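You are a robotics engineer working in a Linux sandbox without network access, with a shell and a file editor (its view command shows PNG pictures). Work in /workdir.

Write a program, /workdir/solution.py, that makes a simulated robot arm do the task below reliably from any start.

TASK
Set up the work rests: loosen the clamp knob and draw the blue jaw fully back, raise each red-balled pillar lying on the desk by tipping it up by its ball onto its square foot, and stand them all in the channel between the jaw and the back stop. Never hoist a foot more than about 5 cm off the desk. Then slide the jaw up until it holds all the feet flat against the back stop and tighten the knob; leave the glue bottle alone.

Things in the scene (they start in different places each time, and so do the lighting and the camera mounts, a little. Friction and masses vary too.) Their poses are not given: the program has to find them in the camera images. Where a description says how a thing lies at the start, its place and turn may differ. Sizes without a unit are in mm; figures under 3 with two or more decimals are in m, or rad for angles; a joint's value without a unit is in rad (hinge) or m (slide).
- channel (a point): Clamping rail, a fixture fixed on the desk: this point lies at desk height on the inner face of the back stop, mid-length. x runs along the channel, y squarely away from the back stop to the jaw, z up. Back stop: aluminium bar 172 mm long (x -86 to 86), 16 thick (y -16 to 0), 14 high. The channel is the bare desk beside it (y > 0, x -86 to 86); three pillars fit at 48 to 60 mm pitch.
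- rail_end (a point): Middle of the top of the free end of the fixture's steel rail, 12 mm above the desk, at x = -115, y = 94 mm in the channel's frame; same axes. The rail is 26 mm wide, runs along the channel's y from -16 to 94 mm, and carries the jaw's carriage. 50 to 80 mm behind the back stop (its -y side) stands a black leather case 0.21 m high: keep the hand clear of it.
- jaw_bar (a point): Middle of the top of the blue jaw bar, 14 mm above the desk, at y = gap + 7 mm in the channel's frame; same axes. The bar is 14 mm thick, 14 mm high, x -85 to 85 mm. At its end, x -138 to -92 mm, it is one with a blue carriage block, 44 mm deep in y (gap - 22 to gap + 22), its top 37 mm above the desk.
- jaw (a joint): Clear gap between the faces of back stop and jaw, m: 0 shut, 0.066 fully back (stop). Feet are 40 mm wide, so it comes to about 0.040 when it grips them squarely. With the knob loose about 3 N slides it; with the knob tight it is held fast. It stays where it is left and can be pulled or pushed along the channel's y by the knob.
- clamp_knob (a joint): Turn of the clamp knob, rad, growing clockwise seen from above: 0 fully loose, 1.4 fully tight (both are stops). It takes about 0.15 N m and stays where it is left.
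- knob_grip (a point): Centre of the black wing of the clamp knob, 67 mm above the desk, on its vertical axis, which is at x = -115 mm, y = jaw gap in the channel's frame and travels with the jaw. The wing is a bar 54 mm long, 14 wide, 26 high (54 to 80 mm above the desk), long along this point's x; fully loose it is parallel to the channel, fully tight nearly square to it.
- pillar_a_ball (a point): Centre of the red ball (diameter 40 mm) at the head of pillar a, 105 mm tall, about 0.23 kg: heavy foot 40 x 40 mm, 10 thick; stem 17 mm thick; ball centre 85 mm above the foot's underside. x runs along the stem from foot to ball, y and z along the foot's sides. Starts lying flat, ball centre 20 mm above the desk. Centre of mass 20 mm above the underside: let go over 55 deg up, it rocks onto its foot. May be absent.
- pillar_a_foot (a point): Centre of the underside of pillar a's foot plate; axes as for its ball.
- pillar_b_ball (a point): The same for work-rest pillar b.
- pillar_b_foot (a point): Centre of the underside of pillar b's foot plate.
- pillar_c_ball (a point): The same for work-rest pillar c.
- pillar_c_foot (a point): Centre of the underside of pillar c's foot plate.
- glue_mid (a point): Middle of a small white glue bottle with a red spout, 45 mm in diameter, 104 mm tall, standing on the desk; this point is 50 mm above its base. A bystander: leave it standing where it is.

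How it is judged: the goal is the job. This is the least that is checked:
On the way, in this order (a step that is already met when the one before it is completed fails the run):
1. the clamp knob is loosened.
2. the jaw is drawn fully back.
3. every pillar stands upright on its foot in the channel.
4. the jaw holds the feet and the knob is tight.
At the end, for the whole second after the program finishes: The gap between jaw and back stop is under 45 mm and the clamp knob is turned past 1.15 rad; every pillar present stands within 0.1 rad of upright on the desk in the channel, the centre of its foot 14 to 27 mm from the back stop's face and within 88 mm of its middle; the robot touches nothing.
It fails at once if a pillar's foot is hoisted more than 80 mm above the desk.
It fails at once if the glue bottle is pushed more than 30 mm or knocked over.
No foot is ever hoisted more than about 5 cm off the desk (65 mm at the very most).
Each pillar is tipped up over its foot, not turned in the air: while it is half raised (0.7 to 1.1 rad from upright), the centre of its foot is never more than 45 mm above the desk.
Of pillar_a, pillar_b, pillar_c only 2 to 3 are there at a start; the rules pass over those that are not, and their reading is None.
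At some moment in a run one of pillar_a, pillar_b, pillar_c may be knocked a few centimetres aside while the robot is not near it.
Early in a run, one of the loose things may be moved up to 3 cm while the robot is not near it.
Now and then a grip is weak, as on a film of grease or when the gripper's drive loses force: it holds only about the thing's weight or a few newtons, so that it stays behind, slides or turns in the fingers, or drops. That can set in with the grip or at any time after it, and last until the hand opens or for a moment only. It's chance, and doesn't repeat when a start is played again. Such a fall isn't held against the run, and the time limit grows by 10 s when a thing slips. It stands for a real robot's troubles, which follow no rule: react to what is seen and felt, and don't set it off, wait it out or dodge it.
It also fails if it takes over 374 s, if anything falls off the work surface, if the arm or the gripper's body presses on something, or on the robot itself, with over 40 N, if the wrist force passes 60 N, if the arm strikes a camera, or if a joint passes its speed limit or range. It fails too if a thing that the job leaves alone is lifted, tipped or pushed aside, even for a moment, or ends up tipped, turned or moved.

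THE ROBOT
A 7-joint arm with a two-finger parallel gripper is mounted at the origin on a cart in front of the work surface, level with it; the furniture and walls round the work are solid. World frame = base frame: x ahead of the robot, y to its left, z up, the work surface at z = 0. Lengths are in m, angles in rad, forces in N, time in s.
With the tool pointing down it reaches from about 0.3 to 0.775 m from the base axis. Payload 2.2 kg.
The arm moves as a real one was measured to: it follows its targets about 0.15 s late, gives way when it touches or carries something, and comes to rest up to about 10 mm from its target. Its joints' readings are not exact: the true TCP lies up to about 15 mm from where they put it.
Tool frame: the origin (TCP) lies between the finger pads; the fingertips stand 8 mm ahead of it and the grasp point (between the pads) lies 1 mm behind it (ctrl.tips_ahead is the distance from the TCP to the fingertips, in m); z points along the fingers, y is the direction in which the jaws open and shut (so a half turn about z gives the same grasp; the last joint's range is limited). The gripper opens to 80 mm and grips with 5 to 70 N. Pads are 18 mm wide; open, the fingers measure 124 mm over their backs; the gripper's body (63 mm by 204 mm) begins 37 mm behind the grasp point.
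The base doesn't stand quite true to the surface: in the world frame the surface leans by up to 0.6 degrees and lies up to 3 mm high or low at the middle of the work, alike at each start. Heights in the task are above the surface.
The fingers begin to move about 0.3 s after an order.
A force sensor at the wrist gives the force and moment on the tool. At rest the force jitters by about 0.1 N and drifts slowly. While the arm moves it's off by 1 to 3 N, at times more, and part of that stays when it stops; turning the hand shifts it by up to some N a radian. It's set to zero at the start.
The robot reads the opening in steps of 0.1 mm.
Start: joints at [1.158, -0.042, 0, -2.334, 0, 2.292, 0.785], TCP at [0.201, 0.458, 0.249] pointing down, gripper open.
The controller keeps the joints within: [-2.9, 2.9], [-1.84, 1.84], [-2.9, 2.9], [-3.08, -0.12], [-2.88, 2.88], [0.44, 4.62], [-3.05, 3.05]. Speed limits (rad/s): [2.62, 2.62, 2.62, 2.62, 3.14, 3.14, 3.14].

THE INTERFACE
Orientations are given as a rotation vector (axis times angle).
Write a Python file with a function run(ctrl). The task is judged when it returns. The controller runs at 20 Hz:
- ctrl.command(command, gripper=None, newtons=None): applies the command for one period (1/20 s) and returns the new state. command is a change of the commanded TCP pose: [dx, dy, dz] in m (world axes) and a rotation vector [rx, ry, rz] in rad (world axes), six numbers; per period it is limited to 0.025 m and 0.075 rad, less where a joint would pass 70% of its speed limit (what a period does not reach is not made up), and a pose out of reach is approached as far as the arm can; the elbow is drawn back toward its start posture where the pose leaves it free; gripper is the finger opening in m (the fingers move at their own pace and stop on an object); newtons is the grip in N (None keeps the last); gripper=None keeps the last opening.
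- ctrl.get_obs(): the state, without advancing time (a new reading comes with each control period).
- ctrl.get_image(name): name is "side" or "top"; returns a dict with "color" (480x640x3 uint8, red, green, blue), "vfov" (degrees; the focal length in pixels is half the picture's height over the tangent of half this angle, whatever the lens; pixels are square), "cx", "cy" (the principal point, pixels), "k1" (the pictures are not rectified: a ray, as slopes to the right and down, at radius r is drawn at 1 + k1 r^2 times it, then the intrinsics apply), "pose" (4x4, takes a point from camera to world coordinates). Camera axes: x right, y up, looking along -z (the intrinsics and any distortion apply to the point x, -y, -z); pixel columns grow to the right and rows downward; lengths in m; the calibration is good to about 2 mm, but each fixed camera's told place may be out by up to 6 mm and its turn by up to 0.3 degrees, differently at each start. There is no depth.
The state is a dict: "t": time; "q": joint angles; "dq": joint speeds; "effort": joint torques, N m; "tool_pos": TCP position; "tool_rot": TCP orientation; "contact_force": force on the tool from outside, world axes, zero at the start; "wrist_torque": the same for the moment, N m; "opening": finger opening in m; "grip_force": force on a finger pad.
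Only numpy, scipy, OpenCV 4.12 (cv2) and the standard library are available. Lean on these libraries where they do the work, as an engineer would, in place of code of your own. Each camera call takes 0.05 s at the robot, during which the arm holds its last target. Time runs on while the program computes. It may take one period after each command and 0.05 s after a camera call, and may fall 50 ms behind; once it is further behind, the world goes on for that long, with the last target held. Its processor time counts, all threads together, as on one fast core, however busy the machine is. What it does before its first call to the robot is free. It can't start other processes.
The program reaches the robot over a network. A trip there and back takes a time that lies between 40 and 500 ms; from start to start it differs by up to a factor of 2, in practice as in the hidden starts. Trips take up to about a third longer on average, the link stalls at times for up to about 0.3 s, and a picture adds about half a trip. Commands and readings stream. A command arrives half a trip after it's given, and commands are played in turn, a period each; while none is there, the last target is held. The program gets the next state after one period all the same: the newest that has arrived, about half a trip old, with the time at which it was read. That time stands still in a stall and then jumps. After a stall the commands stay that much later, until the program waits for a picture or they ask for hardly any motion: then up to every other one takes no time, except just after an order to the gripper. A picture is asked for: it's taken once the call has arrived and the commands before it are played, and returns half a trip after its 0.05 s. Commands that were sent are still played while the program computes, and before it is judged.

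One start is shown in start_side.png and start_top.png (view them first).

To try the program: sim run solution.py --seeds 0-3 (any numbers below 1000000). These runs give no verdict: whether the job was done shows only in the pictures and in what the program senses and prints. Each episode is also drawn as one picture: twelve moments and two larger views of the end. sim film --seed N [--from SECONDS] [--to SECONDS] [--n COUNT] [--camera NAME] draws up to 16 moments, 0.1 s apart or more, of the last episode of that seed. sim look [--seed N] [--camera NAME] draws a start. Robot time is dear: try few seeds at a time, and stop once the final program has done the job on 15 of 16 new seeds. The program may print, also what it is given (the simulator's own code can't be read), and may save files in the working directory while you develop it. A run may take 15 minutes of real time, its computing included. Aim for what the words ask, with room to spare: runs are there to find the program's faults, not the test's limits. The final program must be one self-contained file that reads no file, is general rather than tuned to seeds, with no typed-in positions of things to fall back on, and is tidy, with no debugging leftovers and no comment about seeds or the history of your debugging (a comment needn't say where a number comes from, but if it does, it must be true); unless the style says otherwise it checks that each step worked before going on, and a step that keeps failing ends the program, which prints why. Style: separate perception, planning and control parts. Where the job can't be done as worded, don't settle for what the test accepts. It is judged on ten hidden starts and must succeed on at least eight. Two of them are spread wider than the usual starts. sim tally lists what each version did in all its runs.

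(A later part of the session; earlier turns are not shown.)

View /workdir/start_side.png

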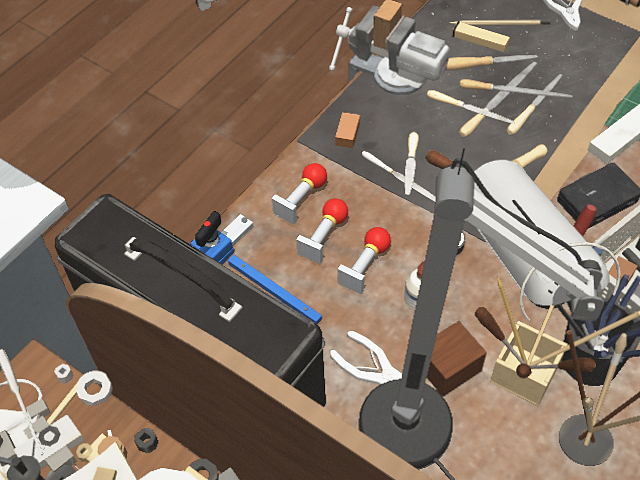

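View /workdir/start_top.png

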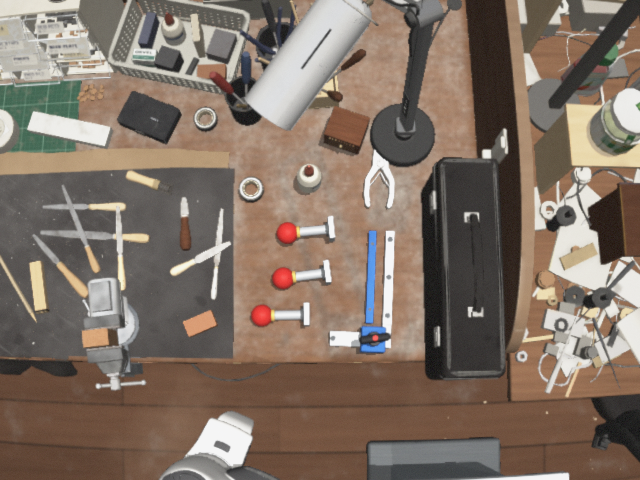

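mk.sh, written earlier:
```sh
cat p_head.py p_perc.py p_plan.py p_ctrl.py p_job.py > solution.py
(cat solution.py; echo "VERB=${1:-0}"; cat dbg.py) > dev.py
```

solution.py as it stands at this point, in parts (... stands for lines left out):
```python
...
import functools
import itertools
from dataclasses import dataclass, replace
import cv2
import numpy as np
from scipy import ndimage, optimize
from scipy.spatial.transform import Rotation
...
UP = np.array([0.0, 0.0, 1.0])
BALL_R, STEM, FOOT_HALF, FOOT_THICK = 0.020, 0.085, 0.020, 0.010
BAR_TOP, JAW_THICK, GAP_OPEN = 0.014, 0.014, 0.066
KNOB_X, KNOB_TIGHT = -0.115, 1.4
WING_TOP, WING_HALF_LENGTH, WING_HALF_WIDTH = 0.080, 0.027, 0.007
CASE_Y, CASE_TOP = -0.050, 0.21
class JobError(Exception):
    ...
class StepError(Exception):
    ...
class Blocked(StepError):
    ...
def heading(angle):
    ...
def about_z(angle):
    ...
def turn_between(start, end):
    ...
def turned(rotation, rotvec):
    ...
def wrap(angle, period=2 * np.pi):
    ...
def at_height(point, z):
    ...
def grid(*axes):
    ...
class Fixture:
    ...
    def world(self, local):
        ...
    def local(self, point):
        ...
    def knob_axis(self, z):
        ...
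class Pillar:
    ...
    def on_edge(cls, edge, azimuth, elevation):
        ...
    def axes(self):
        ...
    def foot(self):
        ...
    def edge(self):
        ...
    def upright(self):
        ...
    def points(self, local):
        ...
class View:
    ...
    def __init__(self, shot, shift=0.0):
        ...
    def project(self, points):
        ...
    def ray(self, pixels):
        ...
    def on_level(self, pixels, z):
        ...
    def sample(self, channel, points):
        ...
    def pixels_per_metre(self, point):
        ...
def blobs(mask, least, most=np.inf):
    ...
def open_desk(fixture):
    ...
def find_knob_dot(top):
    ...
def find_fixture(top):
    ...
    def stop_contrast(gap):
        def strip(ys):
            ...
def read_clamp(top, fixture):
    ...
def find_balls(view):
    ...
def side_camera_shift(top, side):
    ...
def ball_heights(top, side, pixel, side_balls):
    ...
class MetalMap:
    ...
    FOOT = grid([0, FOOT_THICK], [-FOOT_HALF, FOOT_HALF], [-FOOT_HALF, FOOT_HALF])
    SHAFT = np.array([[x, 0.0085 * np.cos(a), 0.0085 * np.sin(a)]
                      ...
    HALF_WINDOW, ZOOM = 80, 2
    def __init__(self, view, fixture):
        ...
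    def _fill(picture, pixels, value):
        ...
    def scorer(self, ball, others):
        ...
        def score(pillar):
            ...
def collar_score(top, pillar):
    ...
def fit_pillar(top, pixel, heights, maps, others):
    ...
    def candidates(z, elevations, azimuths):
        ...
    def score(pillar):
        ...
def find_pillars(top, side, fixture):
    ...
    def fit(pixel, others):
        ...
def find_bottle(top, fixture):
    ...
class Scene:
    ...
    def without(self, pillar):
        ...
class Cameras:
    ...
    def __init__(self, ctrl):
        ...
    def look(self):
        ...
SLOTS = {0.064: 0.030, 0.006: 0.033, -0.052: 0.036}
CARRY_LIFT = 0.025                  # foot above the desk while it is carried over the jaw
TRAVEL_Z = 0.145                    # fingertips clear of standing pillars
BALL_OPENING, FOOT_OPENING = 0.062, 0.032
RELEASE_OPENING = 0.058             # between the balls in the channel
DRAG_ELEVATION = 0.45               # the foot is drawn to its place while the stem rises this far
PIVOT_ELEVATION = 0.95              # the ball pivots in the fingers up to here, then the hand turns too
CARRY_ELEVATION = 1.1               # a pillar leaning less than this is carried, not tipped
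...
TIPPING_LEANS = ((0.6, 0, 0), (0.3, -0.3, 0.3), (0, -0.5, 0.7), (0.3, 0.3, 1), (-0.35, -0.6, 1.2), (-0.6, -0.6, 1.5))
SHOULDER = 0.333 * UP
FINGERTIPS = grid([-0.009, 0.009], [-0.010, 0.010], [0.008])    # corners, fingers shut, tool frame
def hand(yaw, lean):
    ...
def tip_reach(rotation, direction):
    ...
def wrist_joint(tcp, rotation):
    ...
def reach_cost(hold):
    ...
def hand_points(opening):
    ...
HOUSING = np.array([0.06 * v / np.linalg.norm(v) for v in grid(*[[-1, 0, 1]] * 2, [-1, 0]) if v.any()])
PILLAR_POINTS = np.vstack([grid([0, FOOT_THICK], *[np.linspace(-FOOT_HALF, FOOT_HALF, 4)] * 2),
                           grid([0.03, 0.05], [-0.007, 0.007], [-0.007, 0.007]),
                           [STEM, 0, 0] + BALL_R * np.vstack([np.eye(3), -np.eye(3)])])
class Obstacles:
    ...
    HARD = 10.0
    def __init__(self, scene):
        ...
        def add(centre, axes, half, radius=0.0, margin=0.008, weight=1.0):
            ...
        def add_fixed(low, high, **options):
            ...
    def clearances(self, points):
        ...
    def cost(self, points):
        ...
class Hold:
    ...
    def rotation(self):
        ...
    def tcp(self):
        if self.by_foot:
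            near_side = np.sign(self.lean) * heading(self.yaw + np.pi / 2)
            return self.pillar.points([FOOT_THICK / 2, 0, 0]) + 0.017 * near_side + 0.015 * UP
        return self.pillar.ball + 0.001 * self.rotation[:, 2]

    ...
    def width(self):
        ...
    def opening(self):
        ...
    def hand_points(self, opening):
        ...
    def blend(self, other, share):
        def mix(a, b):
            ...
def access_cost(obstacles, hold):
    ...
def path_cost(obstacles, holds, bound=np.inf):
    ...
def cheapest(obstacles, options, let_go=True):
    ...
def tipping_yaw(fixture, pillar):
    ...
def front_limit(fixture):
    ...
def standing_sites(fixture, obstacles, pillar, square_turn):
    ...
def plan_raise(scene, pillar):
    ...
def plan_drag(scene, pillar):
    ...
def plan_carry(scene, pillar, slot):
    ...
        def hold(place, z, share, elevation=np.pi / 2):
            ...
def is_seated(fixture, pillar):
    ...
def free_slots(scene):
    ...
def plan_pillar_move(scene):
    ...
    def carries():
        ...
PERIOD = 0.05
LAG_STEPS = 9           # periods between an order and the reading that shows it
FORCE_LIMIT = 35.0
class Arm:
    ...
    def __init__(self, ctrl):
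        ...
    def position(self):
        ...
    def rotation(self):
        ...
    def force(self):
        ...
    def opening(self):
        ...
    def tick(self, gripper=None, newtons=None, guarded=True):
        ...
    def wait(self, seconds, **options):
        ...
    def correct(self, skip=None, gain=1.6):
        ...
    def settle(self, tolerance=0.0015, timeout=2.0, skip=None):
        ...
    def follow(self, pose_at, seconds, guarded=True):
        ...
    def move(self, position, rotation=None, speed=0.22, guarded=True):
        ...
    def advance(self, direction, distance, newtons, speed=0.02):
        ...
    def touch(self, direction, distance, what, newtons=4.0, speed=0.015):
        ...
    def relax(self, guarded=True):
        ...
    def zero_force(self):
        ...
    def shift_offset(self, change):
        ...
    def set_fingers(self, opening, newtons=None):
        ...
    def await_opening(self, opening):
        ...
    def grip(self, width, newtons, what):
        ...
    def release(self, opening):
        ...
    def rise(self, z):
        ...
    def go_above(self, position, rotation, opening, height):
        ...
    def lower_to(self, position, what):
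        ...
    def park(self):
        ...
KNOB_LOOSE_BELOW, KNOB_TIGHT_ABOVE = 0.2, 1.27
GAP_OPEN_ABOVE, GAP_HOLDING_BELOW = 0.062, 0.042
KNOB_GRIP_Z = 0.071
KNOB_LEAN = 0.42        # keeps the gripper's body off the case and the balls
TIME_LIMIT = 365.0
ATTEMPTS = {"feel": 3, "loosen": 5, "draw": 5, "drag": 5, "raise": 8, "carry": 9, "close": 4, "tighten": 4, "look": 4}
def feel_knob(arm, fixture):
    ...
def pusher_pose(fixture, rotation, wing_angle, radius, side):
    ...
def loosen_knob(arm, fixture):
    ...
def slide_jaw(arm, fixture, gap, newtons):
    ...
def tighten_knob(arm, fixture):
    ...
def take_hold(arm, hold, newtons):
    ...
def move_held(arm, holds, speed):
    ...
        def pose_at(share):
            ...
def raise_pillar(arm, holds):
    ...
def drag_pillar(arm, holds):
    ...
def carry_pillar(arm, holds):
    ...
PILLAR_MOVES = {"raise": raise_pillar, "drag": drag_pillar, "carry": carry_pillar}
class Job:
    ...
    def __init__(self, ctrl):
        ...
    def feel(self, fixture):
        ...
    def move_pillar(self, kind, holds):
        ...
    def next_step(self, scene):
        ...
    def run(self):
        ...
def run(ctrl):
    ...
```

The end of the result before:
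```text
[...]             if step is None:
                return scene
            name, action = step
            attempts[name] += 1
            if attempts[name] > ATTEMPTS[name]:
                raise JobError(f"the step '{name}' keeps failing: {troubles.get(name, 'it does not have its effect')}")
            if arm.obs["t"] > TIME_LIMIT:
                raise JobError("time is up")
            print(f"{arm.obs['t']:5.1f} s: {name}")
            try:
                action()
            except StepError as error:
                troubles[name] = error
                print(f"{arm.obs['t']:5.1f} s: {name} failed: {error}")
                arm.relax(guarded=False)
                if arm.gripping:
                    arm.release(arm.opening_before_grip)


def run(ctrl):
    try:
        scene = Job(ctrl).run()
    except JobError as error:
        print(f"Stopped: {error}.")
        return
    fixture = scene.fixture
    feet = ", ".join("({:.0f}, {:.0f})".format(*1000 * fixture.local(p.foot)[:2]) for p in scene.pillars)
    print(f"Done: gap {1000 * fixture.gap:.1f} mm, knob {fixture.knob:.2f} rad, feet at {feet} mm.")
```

```bash
cd /workdir && sed -i 's/+ 0.017 \* near_side + 0.015 \* UP/+ 0.019 * near_side + 0.017 * UP/' p_plan.py && sh mk.sh 0 && time sim run solution.py --seeds 11
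```

```text
seed 11: ran (255.72 s, 8.66 s of it while the program computed)
  peaks (forces smoothed over 0.04 s; joint_speed as a share of its limit): {'wrist_N': 28.05, 'joint_speed': 0.45}
  printed:
      0.0 s: feel
     24.1 s: loosen
     39.8 s: draw
     57.1 s: raise
     74.0 s: carry
     91.8 s: raise
    109.5 s: carry
    129.7 s: drag
    136.6 s: drag failed: the fingers landed on something above the ball
    139.8 s: drag
    161.1 s: drag
    177.3 s: raise
    195.4 s: carry
    216.4 s: close
    231.4 s: tighten
    Done: gap 39.8 mm, knob 1.40 rad, feet at (-56, 20), (62, 20), (2, 20) mm.
seed 11 drawn, picture: /workdir/pics/film_27_11.png
1 run

real	2m12.951s
user	0m0.017s
sys	0m0.009s
```

View /workdir/pics/film_27_11.png

```bash
cd /workdir && sim tally | tail -15; md5sum solution.py
```

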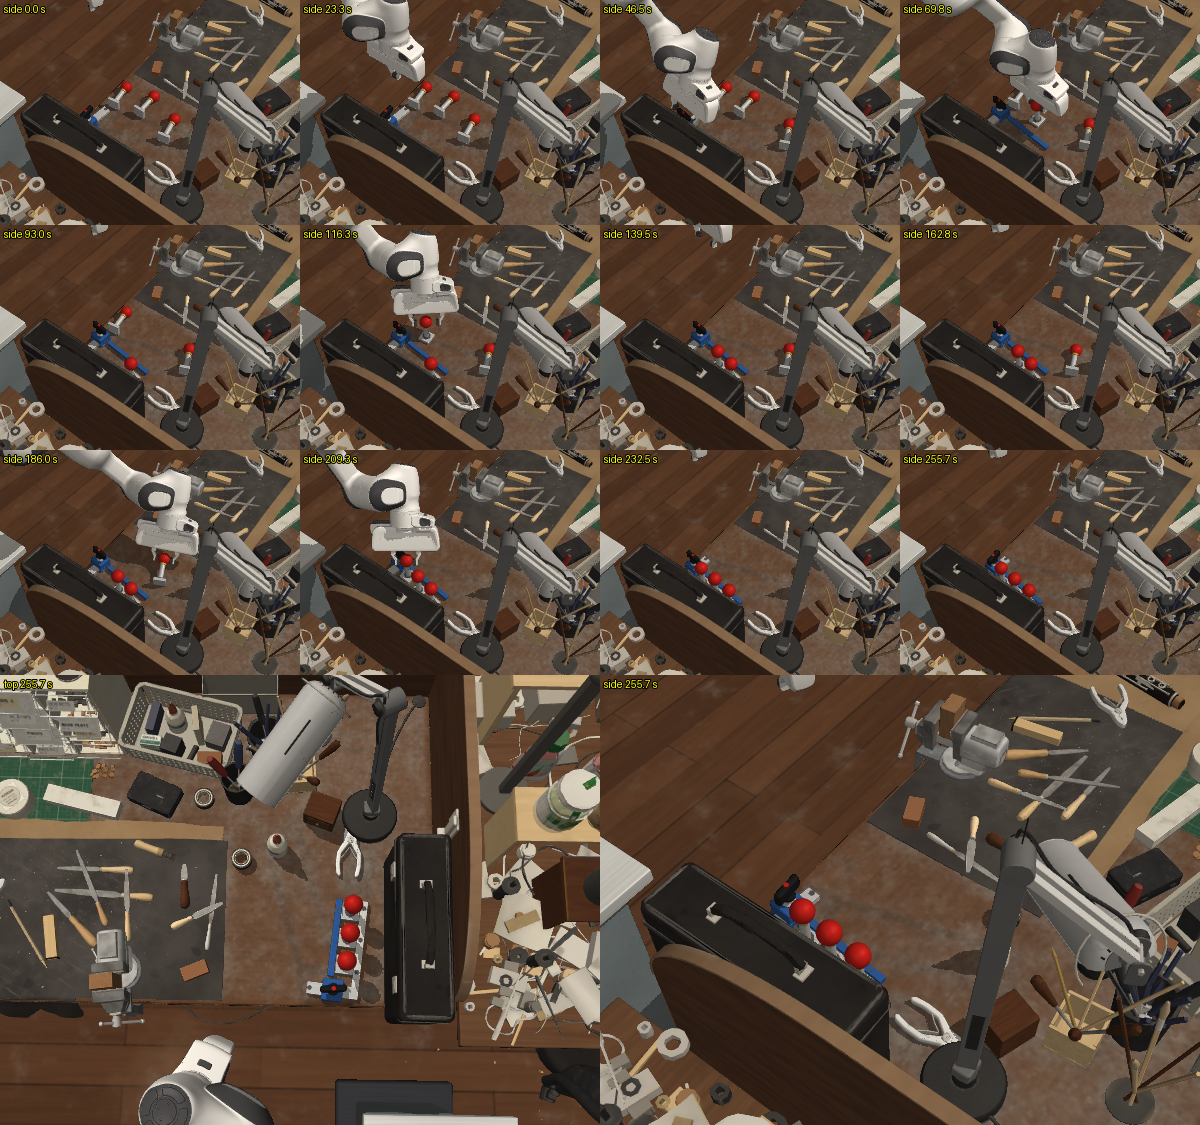

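```text
version 1, grab.py: 6 runs, on seeds 0-5; peak wrist force 0 N, highest fall 0 mm, largest shift of a thing to be left alone 0 mm
version 2, exp1.py: 1 runs, on seeds 0; peak wrist force 34 N, highest fall 0 mm, largest shift of a thing to be left alone 0 mm
version 3, dev.py: 1 runs, on seeds 3; peak wrist force 23 N, highest fall 0 mm, largest shift of a thing to be left alone 0 mm
version 4, dev.py: 4 runs, on seeds 0-2,4; peak wrist force 28 N, highest fall 0 mm, largest shift of a thing to be left alone 0 mm
version 5, devinj.py: 2 runs, on seeds 5,7; peak wrist force 23 N, highest fall 19 mm, largest shift of a thing to be left alone 9 mm
version 6, devinj.py: 1 runs, on seeds 5; peak wrist force 21 N, highest fall 12 mm, largest shift of a thing to be left alone 0 mm
version 7, dev.py: 4 runs, on seeds 6,8-10; peak wrist force 24 N, highest fall 723 mm, largest shift of a thing to be left alone 0 mm
version 8, dev.py: 4 runs, on seeds 6,8,11-12; peak wrist force 27 N, highest fall 0 mm, largest shift of a thing to be left alone 3 mm
version 9, dev.py: 1 runs, on seeds 11; peak wrist force 27 N, highest fall 0 mm, largest shift of a thing to be left alone 3 mm
version 10, dev.py: 1 runs, on seeds 11; peak wrist force 28 N, highest fall 0 mm, largest shift of a thing to be left alone 3 mm
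version 11, dev.py: 1 runs, on seeds 11; peak wrist force 27 N, highest fall 0 mm, largest shift of a thing to be left alone 7 mm
version 12, solution.py as it stands: 1 runs, on seeds 11; peak wrist force 28 N, highest fall 0 mm, largest shift of a thing to be left alone 6 mm
11b4e899c0c81b783f29083e337b7150  solution.py
```

```bash
cd /workdir && sim run solution.py --seeds 200-203; sim tally | tail -1
```

```text
seed 200: ran (193.74 s, 4.5 s of it while the program computed)
  peaks (forces smoothed over 0.04 s; joint_speed as a share of its limit): {'wrist_N': 25.46, 'joint_speed': 0.38}
  printed:
      0.0 s: feel
     23.4 s: loosen
     39.7 s: draw
     54.7 s: raise
     72.0 s: carry
     89.9 s: drag
    104.8 s: raise
    113.8 s: raise failed: the thing slipped from the fingers
    118.1 s: raise
    137.2 s: carry
    155.9 s: close
    170.1 s: tighten
    Done: gap 40.5 mm, knob 1.38 rad, feet at (6, 21), (62, 21) mm.
seed 201: ran (194.82 s, 4.78 s of it while the program computed)
  peaks (forces smoothed over 0.04 s; joint_speed as a share of its limit): {'wrist_N': 24.8, 'joint_speed': 0.46}
  printed:
      0.0 s: feel
     24.9 s: loosen
     41.6 s: draw
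     59.1 s: drag
     78.1 s: raise
     95.8 s: carry
    116.0 s: raise
    135.7 s: carry
    156.7 s: close
    170.8 s: tighten
    Done: gap 39.5 mm, knob 1.38 rad, feet at (7, 20), (64, 20) mm.
seed 202: ran (174.38 s, 3.71 s of it while the program computed)
  peaks (forces smoothed over 0.04 s; joint_speed as a share of its limit): {'wrist_N': 23.49, 'joint_speed': 0.34}
  printed:
      0.0 s: feel
     23.9 s: loosen
     39.9 s: draw
     56.5 s: raise
     76.7 s: carry
     97.4 s: raise
    114.3 s: carry
    134.5 s: close
    149.3 s: tighten
    Done: gap 40.4 mm, knob 1.39 rad, feet at (65, 20), (6, 20) mm.
seed 203: ran (32.33 s, 0.73 s of it while the program computed)
  peaks (forces smoothed over 0.04 s; joint_speed as a share of its limit): {'wrist_N': 19.51, 'joint_speed': 0.29}
  printed:
      0.0 s: feel
     24.1 s: look
     25.9 s: look
     27.4 s: look
     29.0 s: look
    Stopped: the step 'look' keeps failing: only 1 of 2 pillars are in view.
seed 200 drawn, picture: /workdir/pics/film_31_200.png
seed 201 drawn, picture: /workdir/pics/film_31_201.png
seed 202 drawn, picture: /workdir/pics/film_31_202.png
seed 203 drawn, picture: /workdir/pics/film_31_203.png
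4 run
version 12, solution.py as it stands: 5 runs, on seeds 11,200-203; peak wrist force 28 N, highest fall 689 mm, largest shift of a thing to be left alone 6 mm
```

View /workdir/pics/film_31_203.png

View /workdir/pics/film_31_200.png

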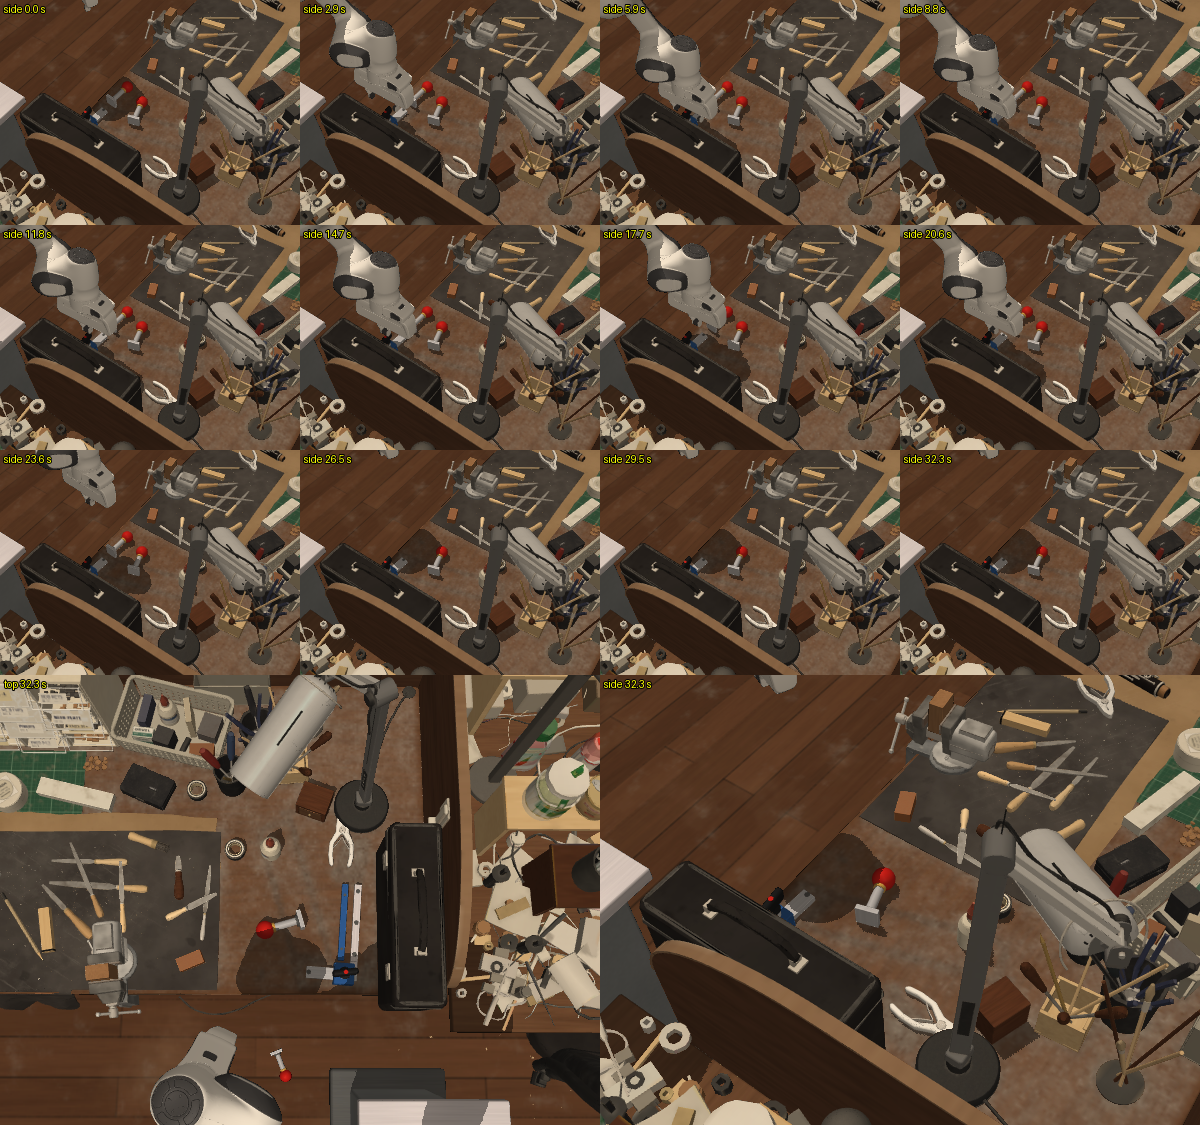

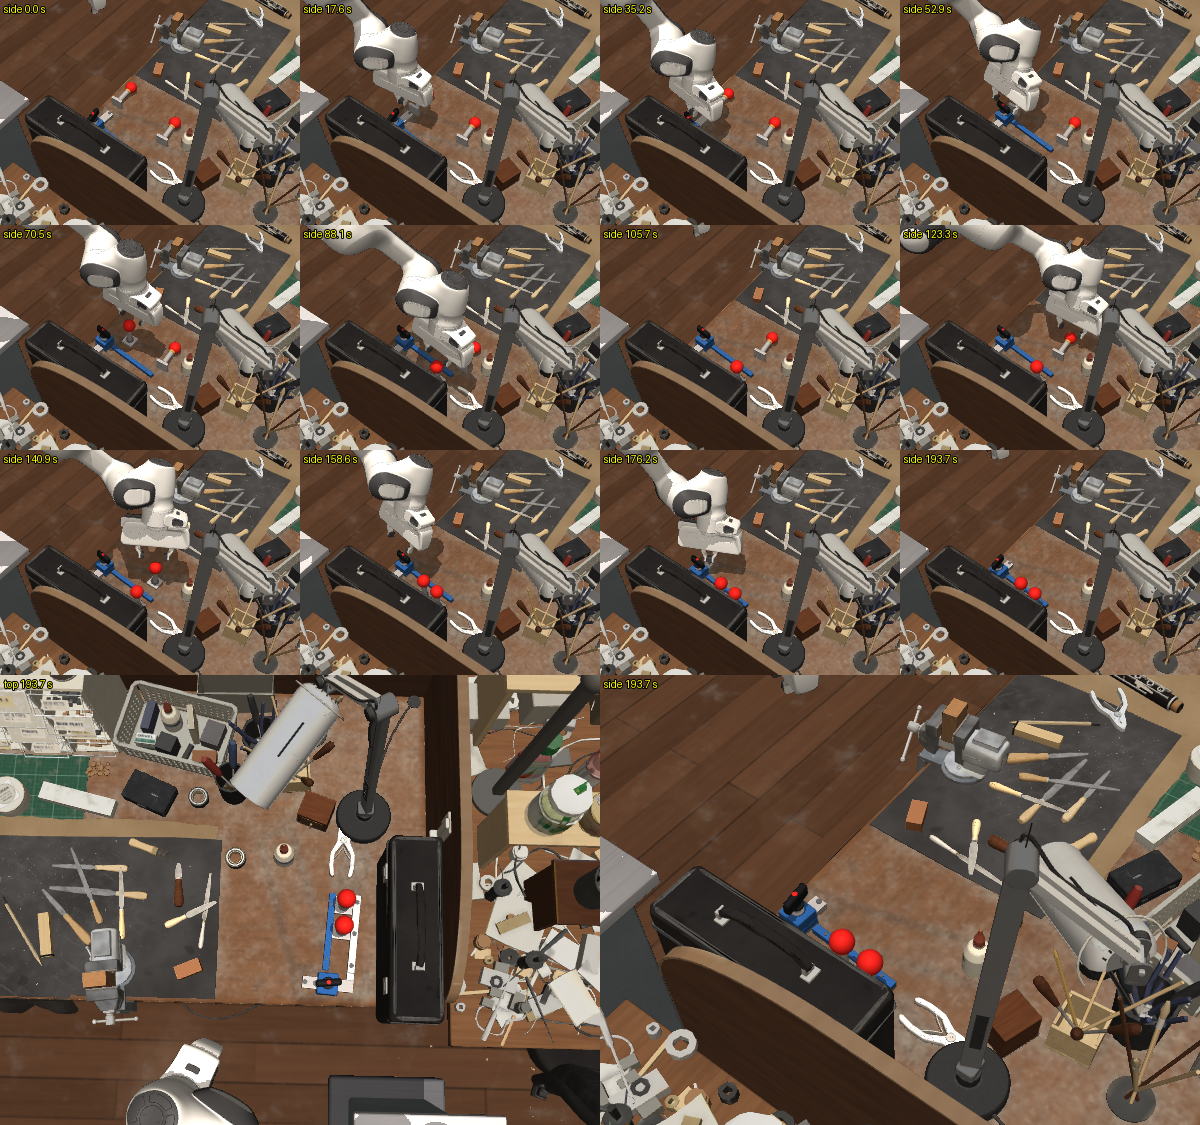

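```bash
cd /workdir && sim film --seed 203 --from 22.8 --to 25.0 --n 16 --camera top
```

```text
picture: /workdir/pics/part_12_203.png
```

View /workdir/pics/part_12_203.png

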